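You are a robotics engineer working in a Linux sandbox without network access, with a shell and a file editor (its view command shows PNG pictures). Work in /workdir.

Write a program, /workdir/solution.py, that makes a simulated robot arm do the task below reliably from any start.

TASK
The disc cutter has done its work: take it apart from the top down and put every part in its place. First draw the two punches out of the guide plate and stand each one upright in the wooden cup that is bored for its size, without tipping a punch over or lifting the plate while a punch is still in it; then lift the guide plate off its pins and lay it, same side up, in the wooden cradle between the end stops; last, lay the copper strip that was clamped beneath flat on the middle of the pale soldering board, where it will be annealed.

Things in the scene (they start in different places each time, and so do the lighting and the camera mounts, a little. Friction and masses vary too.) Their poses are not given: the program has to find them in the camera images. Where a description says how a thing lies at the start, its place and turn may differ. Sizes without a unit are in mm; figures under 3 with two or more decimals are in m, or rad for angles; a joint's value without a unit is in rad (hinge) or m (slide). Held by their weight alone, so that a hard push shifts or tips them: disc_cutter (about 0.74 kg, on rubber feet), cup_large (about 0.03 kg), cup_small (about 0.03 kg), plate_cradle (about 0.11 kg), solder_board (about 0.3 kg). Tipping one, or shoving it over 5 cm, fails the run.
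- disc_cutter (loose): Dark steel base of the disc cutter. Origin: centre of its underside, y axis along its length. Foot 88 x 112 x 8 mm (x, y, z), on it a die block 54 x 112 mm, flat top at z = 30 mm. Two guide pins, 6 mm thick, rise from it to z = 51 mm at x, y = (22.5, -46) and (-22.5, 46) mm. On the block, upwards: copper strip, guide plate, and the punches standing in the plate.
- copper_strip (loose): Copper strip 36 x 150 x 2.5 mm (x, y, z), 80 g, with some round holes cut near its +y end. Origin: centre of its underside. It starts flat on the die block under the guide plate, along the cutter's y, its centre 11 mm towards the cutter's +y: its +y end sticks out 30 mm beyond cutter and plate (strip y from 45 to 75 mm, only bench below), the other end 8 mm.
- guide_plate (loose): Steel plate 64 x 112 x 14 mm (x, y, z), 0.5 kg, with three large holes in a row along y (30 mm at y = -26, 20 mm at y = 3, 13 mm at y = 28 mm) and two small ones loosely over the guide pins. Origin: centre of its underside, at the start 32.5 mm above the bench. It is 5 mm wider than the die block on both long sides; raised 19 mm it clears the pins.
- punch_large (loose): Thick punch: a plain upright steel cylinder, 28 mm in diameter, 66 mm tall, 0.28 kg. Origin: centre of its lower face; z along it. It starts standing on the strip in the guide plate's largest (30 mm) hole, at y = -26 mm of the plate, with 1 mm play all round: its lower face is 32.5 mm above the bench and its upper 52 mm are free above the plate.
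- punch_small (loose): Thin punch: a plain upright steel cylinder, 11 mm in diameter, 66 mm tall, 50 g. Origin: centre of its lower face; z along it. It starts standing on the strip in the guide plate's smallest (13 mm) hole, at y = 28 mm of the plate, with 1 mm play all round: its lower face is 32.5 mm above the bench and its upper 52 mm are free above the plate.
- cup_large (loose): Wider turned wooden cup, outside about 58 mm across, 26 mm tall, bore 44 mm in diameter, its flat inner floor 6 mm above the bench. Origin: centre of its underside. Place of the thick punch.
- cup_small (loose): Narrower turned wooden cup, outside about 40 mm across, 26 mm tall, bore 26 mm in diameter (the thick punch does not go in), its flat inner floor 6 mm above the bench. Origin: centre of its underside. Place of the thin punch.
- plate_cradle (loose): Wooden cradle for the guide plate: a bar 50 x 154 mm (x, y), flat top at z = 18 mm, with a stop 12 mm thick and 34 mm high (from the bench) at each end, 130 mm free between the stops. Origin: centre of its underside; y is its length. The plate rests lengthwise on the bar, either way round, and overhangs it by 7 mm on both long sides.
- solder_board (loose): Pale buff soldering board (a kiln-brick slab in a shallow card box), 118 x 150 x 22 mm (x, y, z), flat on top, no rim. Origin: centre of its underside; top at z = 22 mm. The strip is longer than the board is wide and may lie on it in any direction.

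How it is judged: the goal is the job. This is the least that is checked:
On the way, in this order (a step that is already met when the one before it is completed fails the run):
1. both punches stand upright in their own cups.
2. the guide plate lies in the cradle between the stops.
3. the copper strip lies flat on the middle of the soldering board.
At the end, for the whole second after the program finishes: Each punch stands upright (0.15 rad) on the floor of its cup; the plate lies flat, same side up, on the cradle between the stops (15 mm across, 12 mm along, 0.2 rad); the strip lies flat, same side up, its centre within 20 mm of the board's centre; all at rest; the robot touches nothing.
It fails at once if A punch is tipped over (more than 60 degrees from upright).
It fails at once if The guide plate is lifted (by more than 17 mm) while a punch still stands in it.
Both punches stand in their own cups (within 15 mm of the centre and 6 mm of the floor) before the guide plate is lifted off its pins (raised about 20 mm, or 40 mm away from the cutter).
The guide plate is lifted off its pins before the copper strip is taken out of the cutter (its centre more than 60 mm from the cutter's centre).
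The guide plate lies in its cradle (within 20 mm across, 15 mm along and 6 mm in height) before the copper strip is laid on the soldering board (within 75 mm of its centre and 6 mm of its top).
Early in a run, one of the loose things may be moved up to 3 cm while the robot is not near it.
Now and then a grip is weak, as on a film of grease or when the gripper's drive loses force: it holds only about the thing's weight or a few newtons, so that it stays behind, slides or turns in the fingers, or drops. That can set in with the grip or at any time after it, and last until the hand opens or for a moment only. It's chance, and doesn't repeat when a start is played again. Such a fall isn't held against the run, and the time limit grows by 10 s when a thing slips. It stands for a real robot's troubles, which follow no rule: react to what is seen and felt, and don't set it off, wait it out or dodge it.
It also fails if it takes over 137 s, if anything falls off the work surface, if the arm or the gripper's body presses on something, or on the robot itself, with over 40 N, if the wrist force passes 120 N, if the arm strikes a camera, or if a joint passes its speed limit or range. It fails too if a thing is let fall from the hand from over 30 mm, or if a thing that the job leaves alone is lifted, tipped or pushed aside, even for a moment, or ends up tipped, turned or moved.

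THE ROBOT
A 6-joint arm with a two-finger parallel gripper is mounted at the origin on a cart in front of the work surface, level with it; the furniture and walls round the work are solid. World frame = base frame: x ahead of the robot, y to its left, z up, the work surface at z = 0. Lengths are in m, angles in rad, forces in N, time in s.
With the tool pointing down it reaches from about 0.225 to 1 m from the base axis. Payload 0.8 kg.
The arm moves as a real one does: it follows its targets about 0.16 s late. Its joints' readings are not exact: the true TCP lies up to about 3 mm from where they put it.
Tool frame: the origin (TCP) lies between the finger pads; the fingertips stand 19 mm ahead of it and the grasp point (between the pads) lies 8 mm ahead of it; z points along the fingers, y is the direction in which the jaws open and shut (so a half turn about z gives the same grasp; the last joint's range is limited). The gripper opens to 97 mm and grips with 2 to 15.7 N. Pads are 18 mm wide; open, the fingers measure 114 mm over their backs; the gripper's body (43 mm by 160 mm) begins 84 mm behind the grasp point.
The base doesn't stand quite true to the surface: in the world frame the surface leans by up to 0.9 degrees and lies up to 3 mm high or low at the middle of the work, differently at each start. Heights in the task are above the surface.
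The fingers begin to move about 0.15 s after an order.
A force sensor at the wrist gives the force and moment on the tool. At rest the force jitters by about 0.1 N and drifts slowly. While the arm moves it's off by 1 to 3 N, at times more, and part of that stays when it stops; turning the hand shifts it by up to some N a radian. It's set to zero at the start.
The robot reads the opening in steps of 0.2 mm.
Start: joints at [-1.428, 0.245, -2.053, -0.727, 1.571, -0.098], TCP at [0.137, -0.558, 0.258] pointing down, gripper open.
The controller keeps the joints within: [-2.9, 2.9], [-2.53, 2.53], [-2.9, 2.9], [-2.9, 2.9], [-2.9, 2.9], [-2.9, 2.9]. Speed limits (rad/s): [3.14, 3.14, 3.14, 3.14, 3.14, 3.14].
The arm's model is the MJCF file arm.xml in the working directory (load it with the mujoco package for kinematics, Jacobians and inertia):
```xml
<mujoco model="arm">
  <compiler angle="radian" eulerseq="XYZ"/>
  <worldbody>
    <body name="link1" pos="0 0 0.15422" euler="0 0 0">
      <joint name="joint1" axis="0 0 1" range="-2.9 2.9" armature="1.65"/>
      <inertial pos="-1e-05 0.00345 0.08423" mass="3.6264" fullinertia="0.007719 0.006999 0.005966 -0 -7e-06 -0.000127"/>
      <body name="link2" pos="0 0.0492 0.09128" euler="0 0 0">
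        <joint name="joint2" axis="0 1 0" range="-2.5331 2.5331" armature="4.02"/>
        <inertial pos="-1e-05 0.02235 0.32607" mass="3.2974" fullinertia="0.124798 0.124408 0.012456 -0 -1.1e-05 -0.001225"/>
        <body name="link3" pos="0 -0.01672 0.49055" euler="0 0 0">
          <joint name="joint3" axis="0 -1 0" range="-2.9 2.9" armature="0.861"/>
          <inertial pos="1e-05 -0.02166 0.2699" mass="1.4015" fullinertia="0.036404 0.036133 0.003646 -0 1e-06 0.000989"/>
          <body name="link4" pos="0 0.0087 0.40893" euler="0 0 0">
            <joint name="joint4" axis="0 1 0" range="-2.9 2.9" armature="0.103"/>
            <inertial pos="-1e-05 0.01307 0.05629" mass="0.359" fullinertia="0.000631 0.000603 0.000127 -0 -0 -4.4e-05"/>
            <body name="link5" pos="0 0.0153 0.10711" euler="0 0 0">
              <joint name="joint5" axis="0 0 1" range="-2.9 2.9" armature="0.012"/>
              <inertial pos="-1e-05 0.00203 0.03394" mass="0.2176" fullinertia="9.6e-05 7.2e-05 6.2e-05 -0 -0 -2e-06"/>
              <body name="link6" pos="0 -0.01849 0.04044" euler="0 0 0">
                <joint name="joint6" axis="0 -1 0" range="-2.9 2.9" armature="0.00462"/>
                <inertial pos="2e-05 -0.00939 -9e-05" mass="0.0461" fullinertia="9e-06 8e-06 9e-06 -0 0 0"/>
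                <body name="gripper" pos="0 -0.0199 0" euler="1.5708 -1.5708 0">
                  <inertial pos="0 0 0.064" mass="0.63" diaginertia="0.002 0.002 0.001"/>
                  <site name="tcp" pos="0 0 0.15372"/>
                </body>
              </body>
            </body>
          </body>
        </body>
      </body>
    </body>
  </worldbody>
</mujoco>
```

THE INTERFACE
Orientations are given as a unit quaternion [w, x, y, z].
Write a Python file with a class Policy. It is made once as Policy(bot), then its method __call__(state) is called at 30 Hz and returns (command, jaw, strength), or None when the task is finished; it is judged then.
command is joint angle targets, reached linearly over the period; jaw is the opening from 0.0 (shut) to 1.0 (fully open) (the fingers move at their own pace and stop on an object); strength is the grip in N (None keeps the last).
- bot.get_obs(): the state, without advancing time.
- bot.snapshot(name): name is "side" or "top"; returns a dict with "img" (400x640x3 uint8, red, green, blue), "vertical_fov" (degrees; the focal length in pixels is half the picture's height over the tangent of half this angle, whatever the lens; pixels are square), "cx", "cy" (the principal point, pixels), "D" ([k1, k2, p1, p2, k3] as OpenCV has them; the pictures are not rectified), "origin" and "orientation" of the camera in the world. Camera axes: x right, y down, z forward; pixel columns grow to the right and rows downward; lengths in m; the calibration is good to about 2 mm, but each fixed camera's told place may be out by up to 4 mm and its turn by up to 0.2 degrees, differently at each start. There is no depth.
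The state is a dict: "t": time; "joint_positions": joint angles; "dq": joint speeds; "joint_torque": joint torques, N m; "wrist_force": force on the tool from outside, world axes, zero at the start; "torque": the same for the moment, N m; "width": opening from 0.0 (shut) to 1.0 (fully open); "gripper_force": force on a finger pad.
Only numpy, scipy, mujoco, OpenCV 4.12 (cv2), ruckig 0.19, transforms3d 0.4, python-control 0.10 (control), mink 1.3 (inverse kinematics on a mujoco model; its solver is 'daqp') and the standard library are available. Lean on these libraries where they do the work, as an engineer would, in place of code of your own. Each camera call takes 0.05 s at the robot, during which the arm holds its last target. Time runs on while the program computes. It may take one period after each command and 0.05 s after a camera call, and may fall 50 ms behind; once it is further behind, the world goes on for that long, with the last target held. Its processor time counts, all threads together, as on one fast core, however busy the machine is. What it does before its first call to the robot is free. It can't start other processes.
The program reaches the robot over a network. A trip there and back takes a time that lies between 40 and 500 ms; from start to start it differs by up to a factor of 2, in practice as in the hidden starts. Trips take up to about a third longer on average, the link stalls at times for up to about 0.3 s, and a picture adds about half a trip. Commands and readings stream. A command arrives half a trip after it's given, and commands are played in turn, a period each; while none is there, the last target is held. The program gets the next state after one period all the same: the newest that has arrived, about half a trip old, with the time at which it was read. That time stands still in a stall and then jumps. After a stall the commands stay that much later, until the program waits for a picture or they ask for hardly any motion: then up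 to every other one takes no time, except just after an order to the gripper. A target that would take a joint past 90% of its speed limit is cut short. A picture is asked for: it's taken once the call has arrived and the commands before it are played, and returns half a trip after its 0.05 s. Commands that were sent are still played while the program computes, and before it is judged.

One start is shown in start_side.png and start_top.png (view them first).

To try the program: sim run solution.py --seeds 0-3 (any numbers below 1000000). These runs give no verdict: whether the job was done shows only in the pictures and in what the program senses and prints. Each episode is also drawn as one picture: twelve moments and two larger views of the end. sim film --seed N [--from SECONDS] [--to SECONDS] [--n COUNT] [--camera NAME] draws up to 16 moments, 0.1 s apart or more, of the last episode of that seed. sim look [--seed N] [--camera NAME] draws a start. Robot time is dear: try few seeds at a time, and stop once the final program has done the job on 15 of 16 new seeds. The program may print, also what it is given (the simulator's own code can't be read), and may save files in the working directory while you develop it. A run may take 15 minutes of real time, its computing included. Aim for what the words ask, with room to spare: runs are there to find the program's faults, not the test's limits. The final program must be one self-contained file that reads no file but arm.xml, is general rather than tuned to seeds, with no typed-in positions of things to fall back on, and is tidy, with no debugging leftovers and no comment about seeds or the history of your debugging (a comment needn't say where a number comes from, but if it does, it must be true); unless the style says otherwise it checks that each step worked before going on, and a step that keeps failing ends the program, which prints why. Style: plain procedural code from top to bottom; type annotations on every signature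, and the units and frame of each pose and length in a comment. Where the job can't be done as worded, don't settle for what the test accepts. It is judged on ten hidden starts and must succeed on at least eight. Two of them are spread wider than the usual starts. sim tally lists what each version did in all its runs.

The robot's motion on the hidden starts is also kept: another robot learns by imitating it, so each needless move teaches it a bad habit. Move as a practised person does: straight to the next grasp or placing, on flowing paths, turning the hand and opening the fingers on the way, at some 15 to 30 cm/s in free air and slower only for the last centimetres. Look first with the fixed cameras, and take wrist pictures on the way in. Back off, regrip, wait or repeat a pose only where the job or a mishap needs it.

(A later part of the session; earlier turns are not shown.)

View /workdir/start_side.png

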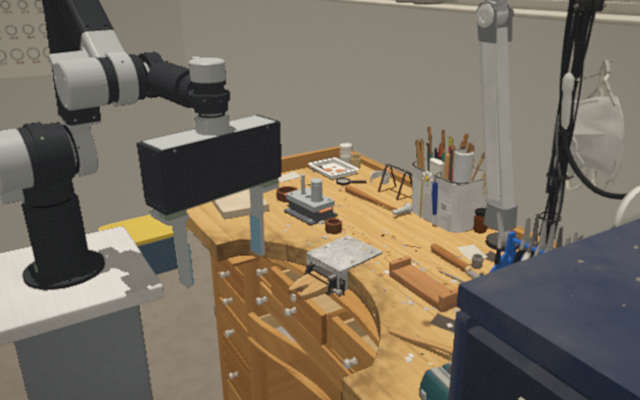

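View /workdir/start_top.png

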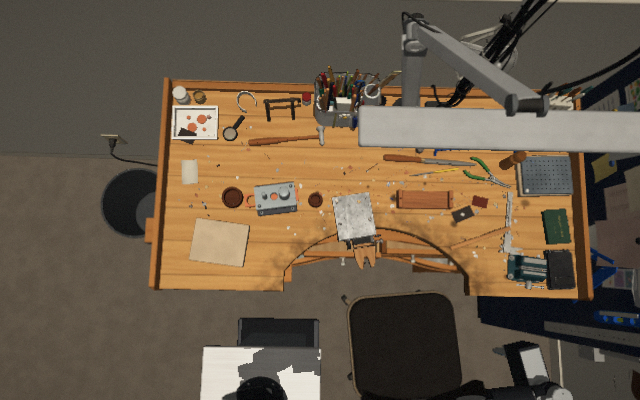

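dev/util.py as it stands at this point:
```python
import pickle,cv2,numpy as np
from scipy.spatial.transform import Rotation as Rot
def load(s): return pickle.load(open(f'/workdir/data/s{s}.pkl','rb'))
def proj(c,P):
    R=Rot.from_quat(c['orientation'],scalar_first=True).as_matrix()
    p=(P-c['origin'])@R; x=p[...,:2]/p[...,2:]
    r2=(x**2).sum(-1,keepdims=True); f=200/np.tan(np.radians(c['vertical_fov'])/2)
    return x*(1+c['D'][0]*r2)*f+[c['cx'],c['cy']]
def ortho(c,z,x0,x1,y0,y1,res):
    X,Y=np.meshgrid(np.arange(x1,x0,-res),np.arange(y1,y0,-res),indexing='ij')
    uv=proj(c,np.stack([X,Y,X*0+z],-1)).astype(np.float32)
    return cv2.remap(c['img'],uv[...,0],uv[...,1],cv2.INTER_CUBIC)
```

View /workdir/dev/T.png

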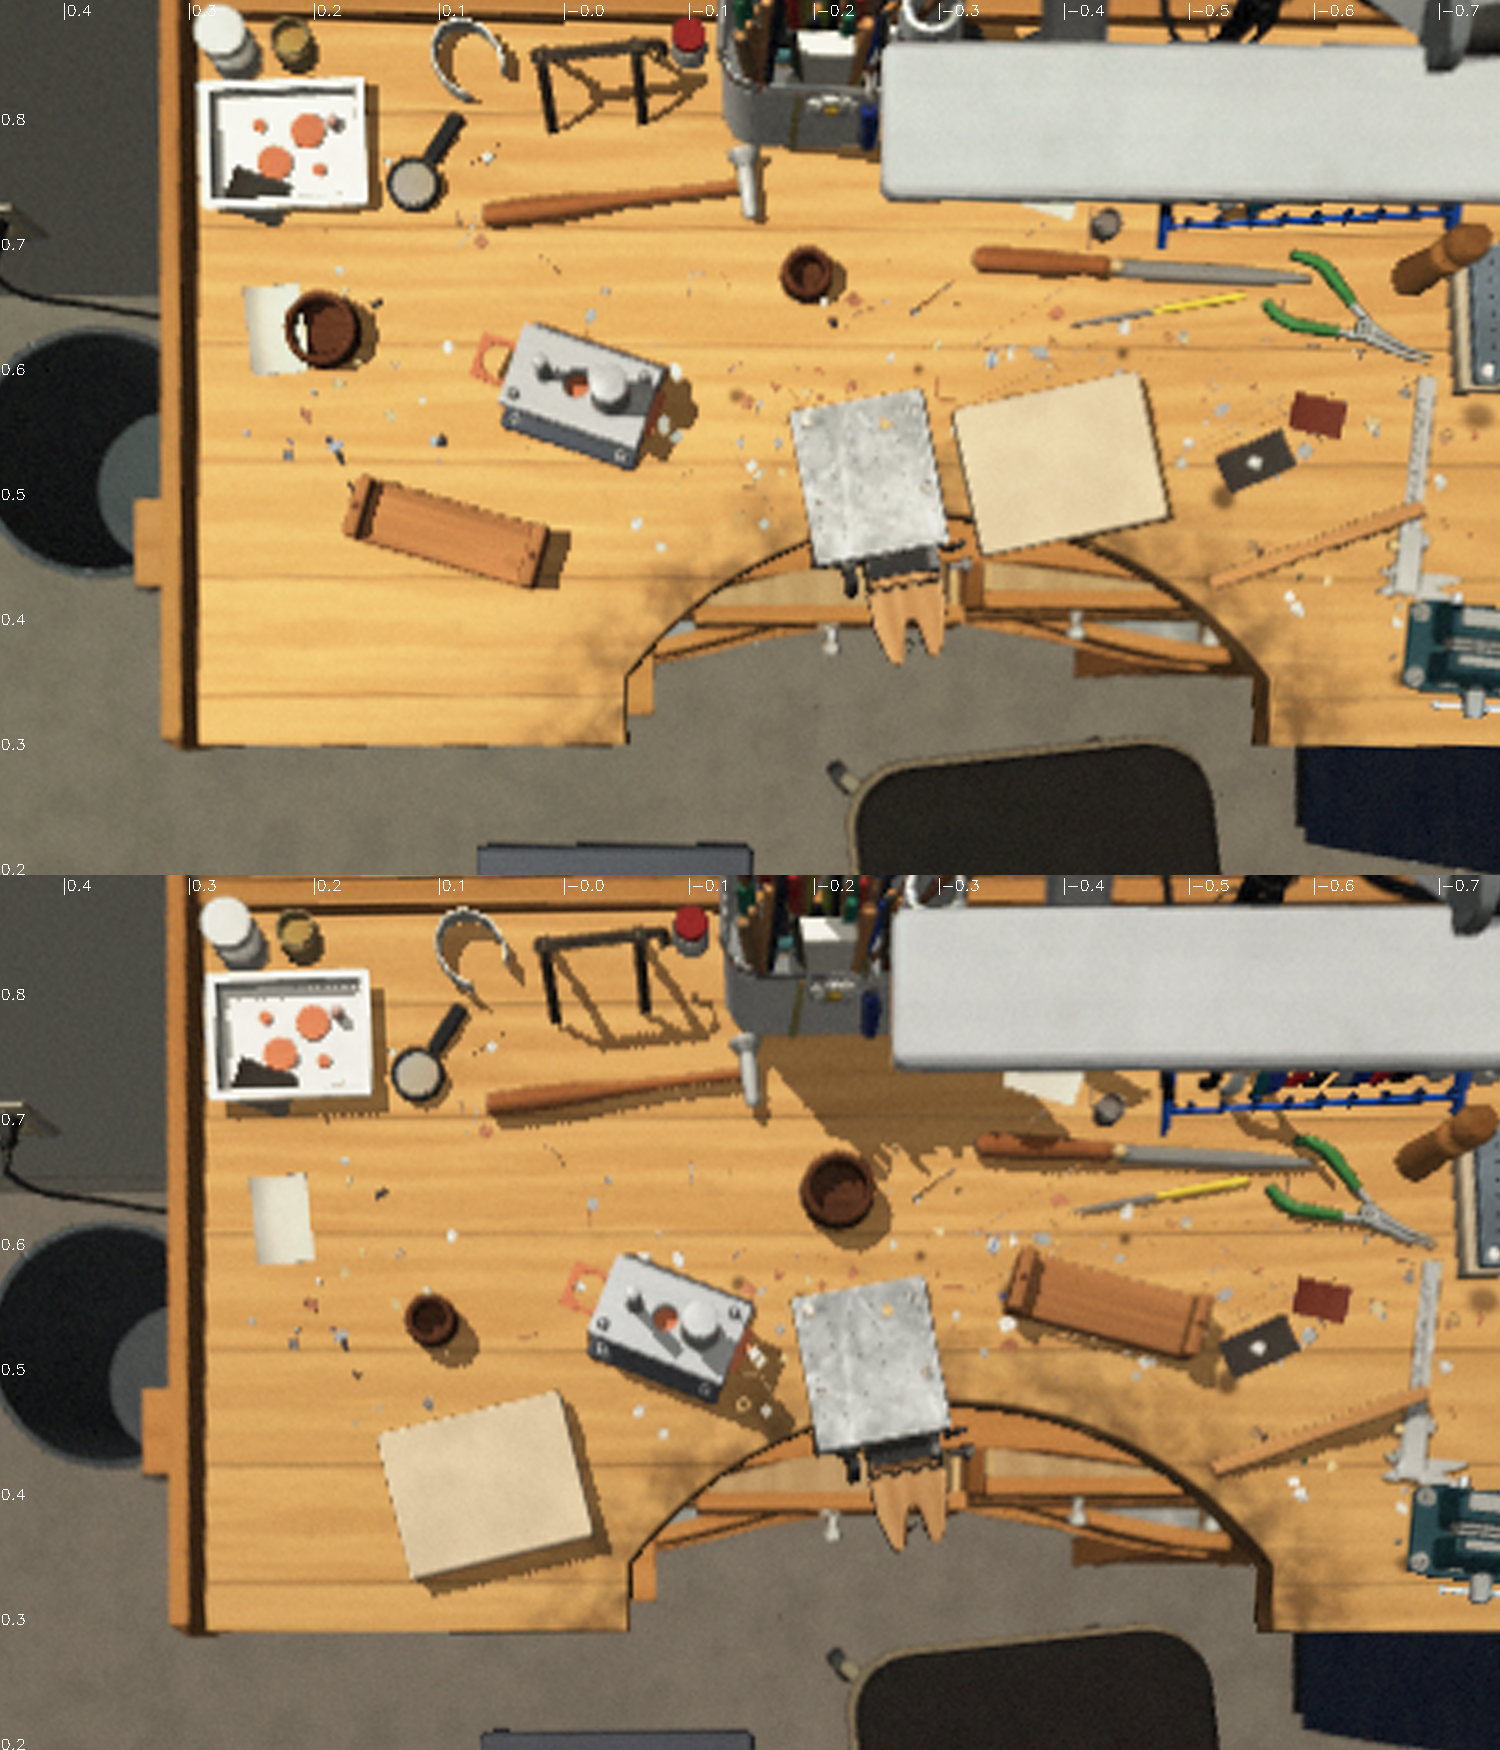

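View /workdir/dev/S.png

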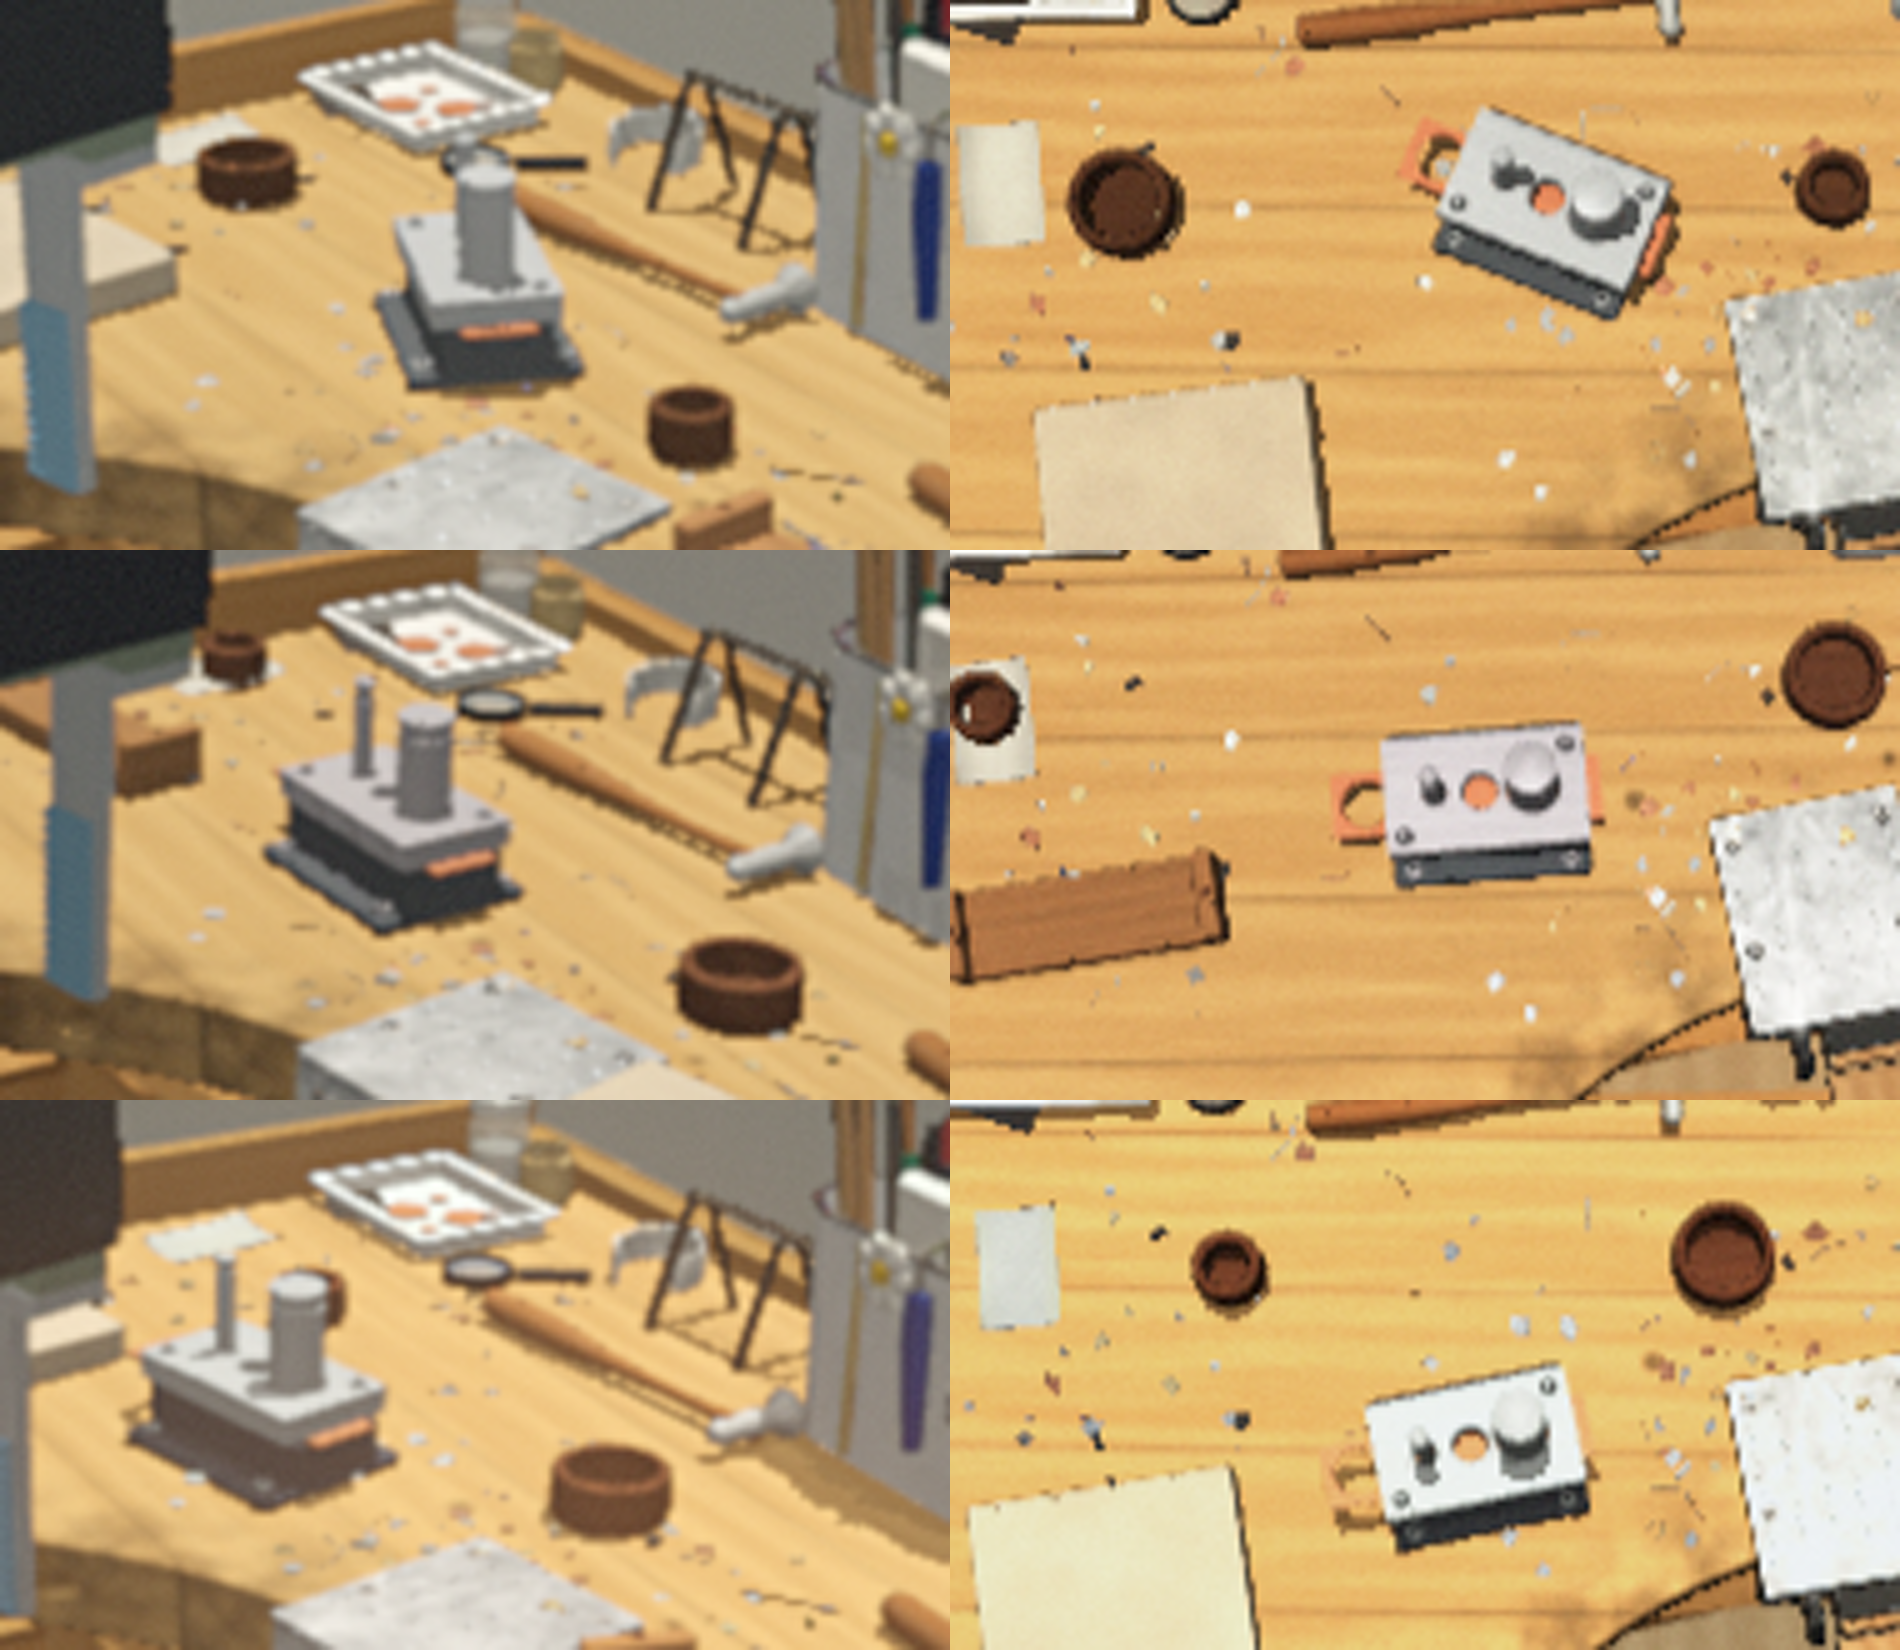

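```bash
cd /workdir/dev; python - <<'E'
from util import *
rows=[]
for s in (0,2,4,6,8,11,13,15):
    im=ortho(load(s)['top'],0.02,0.28,0.76,-0.62,0.3,0.002).astype(np.float32)+4
    ref=np.median(im.reshape(-1,3),0); print(s,ref)
    L=np.log(im/ref)
    f=lambda a,lo,hi: np.clip((a-lo)/(hi-lo)*255,0,255).astype(np.uint8)
    ch=[f(L[...,0]-L[...,1],-.4,.4),f(L[...,2]-L[...,0],-.3,1.1),f(L[...,1],-1.6,.4)]
    rows.append(np.hstack([np.clip(im,0,255).astype(np.uint8)[...,::-1]]+[cv2.applyColorMap(c,cv2.COLORMAP_TURBO) for c in ch]))
bar=cv2.applyColorMap(np.tile((np.arange(460*4)%460/460*255).astype(np.uint8),(20,1)),cv2.COLORMAP_TURBO)
cv2.imwrite('T.png',np.vstack([r[:,:1840] for r in rows]+[bar]))
E
```

View /workdir/dev/T.png

```text
0 [215. 169. 100.]
2 [225. 178. 105.]
4 [234. 202. 119.]
6 [209. 172. 103.]
8 [235. 204. 116.]
11 [201. 156.  95.]
13 [216. 168. 101.]
15 [234. 202. 121.]
```

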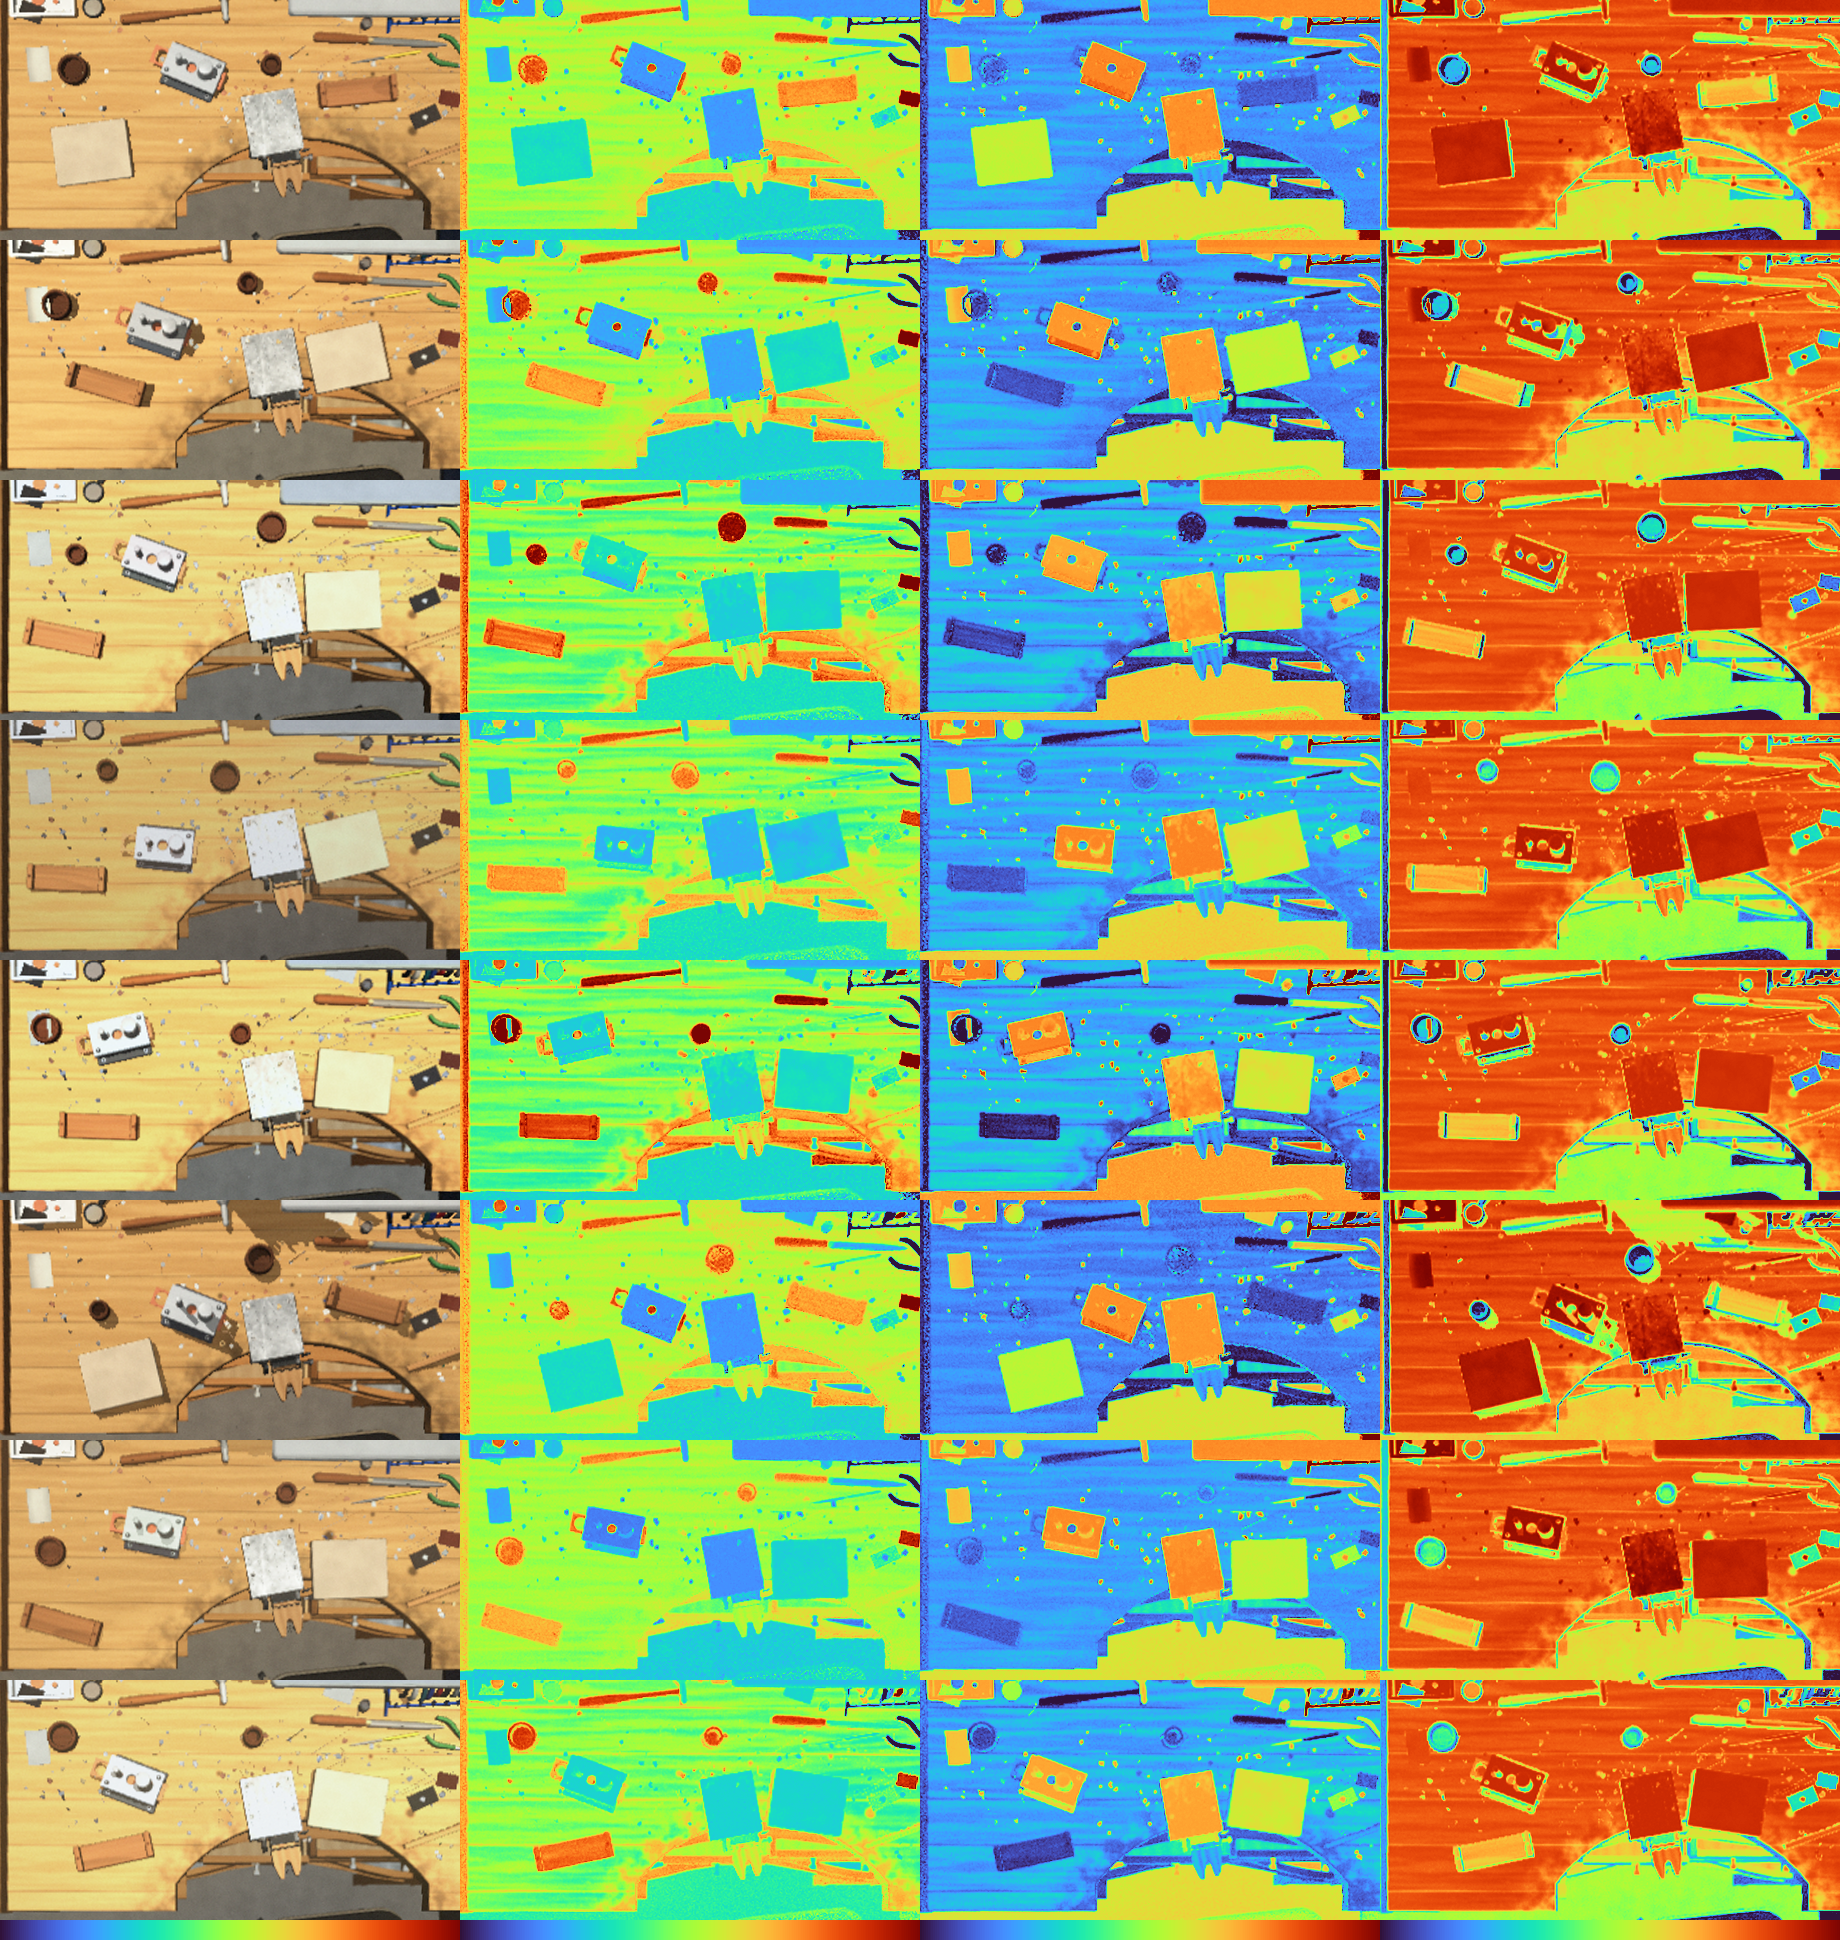

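```bash
cd /workdir/dev; cat > vis.py <<'E'
from __future__ import annotations
from dataclasses import dataclass
import cv2, numpy as np
from scipy.ndimage import map_coordinates
from scipy.optimize import least_squares
from scipy.spatial.transform import Rotation
Array=np.ndarray
cv2.setNumThreads(1)
def box(sx,sy,z0,z1,y=0.0,x=0.0):
    return np.array([[x+a*sx/2,y+b*sy/2,z] for a in(-1,1) for b in(-1,1) for z in(z0,z1)])
def cyl(d,z0,z1,y=0.0):
    a=np.linspace(0,2*np.pi,24,endpoint=False)
    return np.array([[d/2*np.cos(t),y+d/2*np.sin(t),z] for t in a for z in(z0,z1)])
SHAPES={
 'plate':('bright_steel',[box(.064,.112,.0445,.0465)]),
 'cup_large':('dark_wood',[cyl(.058,0,.026)]),
 'cup_small':('dark_wood',[cyl(.040,0,.026)]),
 'cradle':('red',[box(.05,.154,0,.018),box(.05,.012,0,.034,.071),box(.05,.012,0,.034,-.071)]),
 'board':('buff',[box(.118,.15,0.02,.022)]),
}
@dataclass
class View:
    origin:Array; rot:Array; K:Array; D:Array; maps:dict; img:Array
def ramp(a,lo,hi): return np.clip((a-lo)/(hi-lo),0,1)
def project(v,P):
    p=(P-v.origin)@v.rot; x=p[...,:2]/p[...,2:]
    r2=(x**2).sum(-1,keepdims=True)
    return x*(1+r2*(v.D[0]+r2*(v.D[1]+r2*v.D[4])))*v.K[0]+v.K[1:]
CELL=.004
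GRID=np.stack(np.meshgrid(np.arange(.24,.80,CELL),np.arange(-.70,.38,CELL),[0.],indexing='ij'),-1)[:,:,0]
def make_view(s):
    f=s['img'].shape[0]/2/np.tan(np.radians(s['vertical_fov'])/2)
    v=View(np.array(s['origin']),Rotation.from_quat(s['orientation'],scalar_first=True).as_matrix(),np.array([f,s['cx'],s['cy']]),np.array(s['D']),{},s['img'])
    L=np.log(s['img'].astype(np.float32)+4)
    uv=project(v,GRID[::3,::3]).astype(np.float32)
    px=cv2.remap(L,uv,None,cv2.INTER_NEAREST).reshape(-1,3)
    px=px[(px[:,0]-px[:,2]>.4)&(px[:,0]>np.log(130))]
    L=L-np.median(px,0)
    red,blue,light=L[...,0]-L[...,1],L[...,2]-L[...,0],L[...,1]
    v.maps=dict(red=ramp(red,.04,.16),dark_wood=ramp(red,.03,.15)*ramp(light,-.2,-.6),
      buff=ramp(blue,.12,.38)*ramp(light,-.5,-.1),steel=ramp(blue,.2,.55),bright_steel=ramp(blue,.15,.6)*ramp(light,-.6,0))
    return v
def place(pose,P):
    c,s=np.cos(pose[2]),np.sin(pose[2])
    return P@np.array([[c,s,0],[-s,c,0],[0,0,1]])+[pose[0],pose[1],0]
def search(v,name):
    key,parts=SHAPES[name]; P=np.vstack(parts)
    flat=cv2.remap(v.maps[key],project(v,GRID+[0,0,P[:,2].mean()]).astype(np.float32),None,cv2.INTER_LINEAR)
    n=int(np.hypot(*P[:,:2].T).max()/CELL)+5
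    best=(-1,None)
    for yaw in ([0.] if name.startswith('cup') else np.radians(np.arange(-90,90,7.5))):
        t=np.zeros((2*n+1,2*n+1),np.uint8)
        pts=(place([0,0,yaw],P)[:,1::-1]/CELL+n)*16
        cv2.fillConvexPoly(t,cv2.convexHull(pts.round().astype(np.int32)),1,shift=4)
        ring=cv2.dilate(t,cv2.getStructuringElement(cv2.MORPH_ELLIPSE,(7,7)))-t
        k=(t/t.sum()-ring/ring.sum()).astype(np.float32)
        sc=cv2.filter2D(flat,-1,k,borderType=cv2.BORDER_REPLICATE)
        i=np.unravel_index(sc.argmax(),sc.shape)
        if sc[i]>best[0]: best=(sc[i],np.array([*GRID[i][:2],yaw]))
    return best
def outline(v,parts,pose):
    px=[project(v,place(pose,p)).astype(np.float32) for p in parts]
    pts=[];nrm=[]
    hulls=[cv2.convexHull(p) for p in px]
    for i,p in enumerate(parts):
        h=cv2.convexHull(px[i],returnPoints=False)[:,0]
        for a,b in zip(h,np.roll(h,-1)):
            d=px[i][b]-px[i][a]; l=np.hypot(*d)
            if l<.3: continue
            n=np.array([d[1],-d[0]])/l; m=max(1,round(l/1.5))
            for t in (np.arange(m)+.5)/m:
                q=px[i][a]+t*d+.7*n
                if all(cv2.pointPolygonTest(g,(float(q[0]),float(q[1])),False)<0 for g in hulls):
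                    pts.append(p[a]+t*(p[b]-p[a]));nrm.append(n)
    return np.array(pts),np.array(nrm)
def refine(v,name,pose):
    key,parts=SHAPES[name]; M=v.maps[key]
    x=np.array([*pose,0.])
    for blur in (1.5,.6):
        pts,nrm=outline(v,parts,x)
        B=cv2.GaussianBlur(M,(0,0),blur)
        ks=np.array([-1.5,-.5,.5,1.5])*max(1,blur)
        want=.5-.5*np.tanh(ks/(1.25*np.hypot(blur,.5)))
        def res(x):
            uv=project(v,place(x,pts))[:,None]+nrm[:,None]*(ks+x[3])[:,None]
            r=map_coordinates(B,[uv[...,1],uv[...,0]],order=1)-want
            return np.r_[r.ravel(),x[3]*.5,(x[2]-pose[2])*(30 if name.startswith('cup') else 0)]
        o=least_squares(res,x,x_scale=[.003,.003,.05,1],loss='cauchy',f_scale=.2,max_nfev=15,xtol=1e-4,ftol=1e-4)
        x=o.x
    r=o.fun[:-2].reshape(-1,4)
    return x,np.mean(np.abs(r).max(1)<.35)
if __name__=='__main__':
    from util import load
    import time
    rows=[]
    for s in range(16):
        d=load(s); t=time.process_time(); v=make_view(d['top']); v2=make_view(d['top2']); row=[];txt=''
        for n in SHAPES:
            sc,p=search(v,n); x,q=refine(v,n,p); x2,_=refine(v2,n,p+[.003,-.003,0])
            txt+=' | %s %.2f %.2f (%.3f %.3f %.2f g%.1f d%.1f)'%(n[:5],sc,q,*x,1e3*np.hypot(*(x-x2)[:2]))
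            c=project(v,np.array([x[0],x[1],.02])).round().astype(int)
            im=cv2.resize(v.img[c[1]-36:c[1]+36,c[0]-36:c[0]+36],None,fx=2.6,fy=2.6,interpolation=cv2.INTER_CUBIC)
            for u in project(v,place(x,outline(v,SHAPES[n][1],x)[0])):
                u=((u-c+36+.5)*2.6-.5).round().astype(int); im[np.clip(u[1],0,186),np.clip(u[0],0,186)]=(0,255,255)
            row.append(im)
        print(s,'%.2f'%(time.process_time()-t),txt); rows.append(np.hstack(row))
    cv2.imwrite('T.png',np.hstack([np.vstack(rows[:8]),np.vstack(rows[8:])])[...,::-1])
E
OMP_NUM_THREADS=1 python vis.py
```

View /workdir/dev/T.png

```text
0 0.31  | plate 0.76 0.98 (0.620 -0.085 -0.39 g0.3 d0.1) | cup_l 0.84 0.88 (0.623 0.157 -0.00 g-0.4 d0.4) | cup_s 0.80 1.00 (0.633 -0.242 0.00 g-0.3 d0.3) | cradl 0.79 0.94 (0.579 -0.414 0.10 g-0.5 d0.1) | board 0.94 1.00 (0.456 0.118 0.13 g-0.0 d0.0)
1 0.30  | plate 0.73 0.99 (0.608 0.016 0.36 g0.0 d0.0) | cup_l 0.84 0.96 (0.628 -0.168 -0.00 g-0.5 d0.2) | cup_s 0.74 0.50 (0.563 -0.596 -0.00 g-0.4 d0.2) | cradl 0.85 0.98 (0.431 0.140 0.33 g-0.3 d0.1) | board 0.89 0.93 (0.524 -0.405 0.17 g-0.2 d0.0)
2 0.31  | plate 0.66 0.93 (0.582 -0.017 -0.33 g0.2 d0.0) | cup_l 0.76 0.92 (0.632 0.189 -0.00 g-0.4 d0.6) | cup_s 0.85 1.00 (0.676 -0.195 -0.00 g-0.2 d0.4) | cradl 0.75 0.98 (0.472 0.089 -0.28 g-0.4 d0.3) | board 0.89 0.96 (0.526 -0.394 0.21 g-0.1 d0.0)
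3 0.32  | plate 0.76 1.00 (0.578 -0.060 0.07 g0.2 d0.0) | cup_l 0.87 0.98 (0.647 -0.257 -0.00 g-0.4 d0.1) | cup_s 0.75 0.93 (0.636 0.228 0.00 g-1.0 d0.2) | cradl 0.70 0.93 (0.514 0.166 0.15 g-0.9 d0.2) | board 0.92 0.98 (0.523 -0.396 0.26 g-0.1 d0.0)
4 0.29  | plate 0.72 0.98 (0.597 -0.007 -0.34 g0.1 d0.0) | cup_l 0.90 0.96 (0.668 -0.243 0.00 g-0.2 d0.1) | cup_s 0.86 1.00 (0.613 0.149 -0.00 g-0.1 d0.0) | cradl 0.82 0.95 (0.444 0.171 -0.20 g0.2 d0.0) | board 0.86 0.98 (0.520 -0.386 0.05 g-0.1 d0.0)
5 0.30  | plate 0.74 1.00 (0.625 -0.023 -0.18 g0.1 d0.0) | cup_l 0.90 0.81 (0.628 -0.284 -0.00 g-0.1 d0.2) | cup_s 0.85 1.00 (0.637 0.169 -0.00 g-0.2 d0.1) | cradl 0.62 0.46 (0.521 -0.389 -0.36 g0.3 d0.1) | board 0.90 0.98 (0.489 0.147 -0.04 g-0.2 d0.0)
6 0.32  | plate 0.78 1.00 (0.507 -0.029 -0.10 g0.3 d0.0) | cup_l 0.76 0.90 (0.650 -0.149 -0.00 g-0.4 d0.6) | cup_s 0.71 0.43 (0.566 -0.604 -0.00 g-0.5 d0.2) | cradl 0.86 0.91 (0.444 0.168 -0.04 g-0.1 d0.1) | board 0.87 0.97 (0.508 -0.392 0.24 g0.0 d0.0)
7 0.33  | plate 0.75 1.00 (0.584 -0.016 -0.21 g0.2 d0.0) | cup_l 0.88 0.98 (0.630 -0.155 0.00 g-0.3 d0.1) | cup_s 0.85 0.96 (0.664 0.183 -0.00 g-0.3 d0.4) | cradl 0.89 0.96 (0.429 0.093 0.27 g-0.3 d0.2) | board 0.89 0.96 (0.522 -0.411 0.15 g-0.1 d0.0)
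8 0.30  | plate 0.77 1.00 (0.607 0.061 0.23 g0.1 d0.0) | cup_l 0.80 0.92 (0.624 0.209 -0.00 g-0.2 d0.1) | cup_s 0.87 0.96 (0.614 -0.181 -0.00 g-0.0 d0.1) | cradl 0.88 0.85 (0.429 0.101 -0.03 g-0.0 d0.1) | board 0.89 0.96 (0.518 -0.407 -0.10 g-0.1 d0.0)
9 0.31  | plate 0.77 1.00 (0.530 -0.040 0.22 g0.2 d0.0) | cup_l 0.84 1.00 (0.642 -0.178 0.00 g0.2 d0.2) | cup_s 0.83 0.96 (0.632 0.103 -0.00 g0.1 d0.0) | cradl 0.78 0.81 (0.528 -0.406 -0.30 g0.0 d0.0) | board 0.91 0.97 (0.449 0.161 0.17 g-0.2 d0.0)
10 0.31  | plate 0.75 0.96 (0.564 -0.069 -0.28 g0.2 d0.0) | cup_l 0.79 1.00 (0.593 0.125 0.00 g-0.7 d0.2) | cup_s 0.75 0.86 (0.651 -0.246 -0.00 g-0.6 d0.2) | cradl 0.71 0.93 (0.514 -0.398 0.12 g-0.9 d0.3) | board 0.90 1.00 (0.446 0.173 0.05 g-0.0 d0.0)
11 0.31  | plate 0.71 0.90 (0.537 -0.086 -0.38 g0.2 d0.1) | cup_l 0.80 0.94 (0.644 -0.219 0.00 g-0.5 d0.2) | cup_s 0.71 0.93 (0.541 0.104 -0.00 g-0.6 d0.3) | cradl 0.69 0.94 (0.553 -0.431 -0.26 g-1.2 d0.1) | board 0.91 0.98 (0.411 0.060 0.24 g-0.2 d0.1)
12 0.31  | plate 0.78 1.00 (0.611 0.016 -0.26 g0.3 d0.0) | cup_l 0.71 0.96 (0.661 0.220 0.00 g-0.5 d0.2) | cup_s 0.84 1.00 (0.625 -0.213 -0.00 g-0.3 d0.1) | cradl 0.83 0.96 (0.570 -0.381 -0.20 g-0.5 d0.1) | board 0.90 0.98 (0.499 0.128 -0.18 g-0.2 d0.0)
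13 0.31  | plate 0.79 1.00 (0.579 -0.008 -0.19 g0.3 d0.1) | cup_l 0.83 0.96 (0.539 0.202 -0.00 g-0.6 d0.0) | cup_s 0.71 0.50 (0.566 -0.601 -0.00 g-0.7 d1.1) | cradl 0.71 0.89 (0.392 0.178 -0.27 g-0.7 d0.5) | board 0.85 0.96 (0.503 -0.399 0.03 g-0.0 d0.0)
14 0.29  | plate 0.72 0.96 (0.623 -0.141 0.29 g0.2 d0.1) | cup_l 0.86 1.00 (0.608 0.074 0.00 g-0.5 d0.2) | cup_s 0.79 1.00 (0.635 -0.262 0.00 g-0.5 d0.1) | cradl 0.76 0.93 (0.405 0.123 -0.33 g-0.4 d0.1) | board 0.88 0.98 (0.506 -0.385 0.16 g0.0 d0.0)
15 0.31  | plate 0.75 1.00 (0.556 0.032 -0.36 g0.2 d0.0) | cup_l 0.84 0.87 (0.649 0.178 -0.00 g-0.4 d0.3) | cup_s 0.78 0.79 (0.648 -0.205 -0.00 g-0.2 d0.1) | cradl 0.85 0.95 (0.418 0.073 0.21 g-0.1 d0.1) | board 0.90 0.95 (0.516 -0.396 -0.15 g-0.3 d0.0)
```

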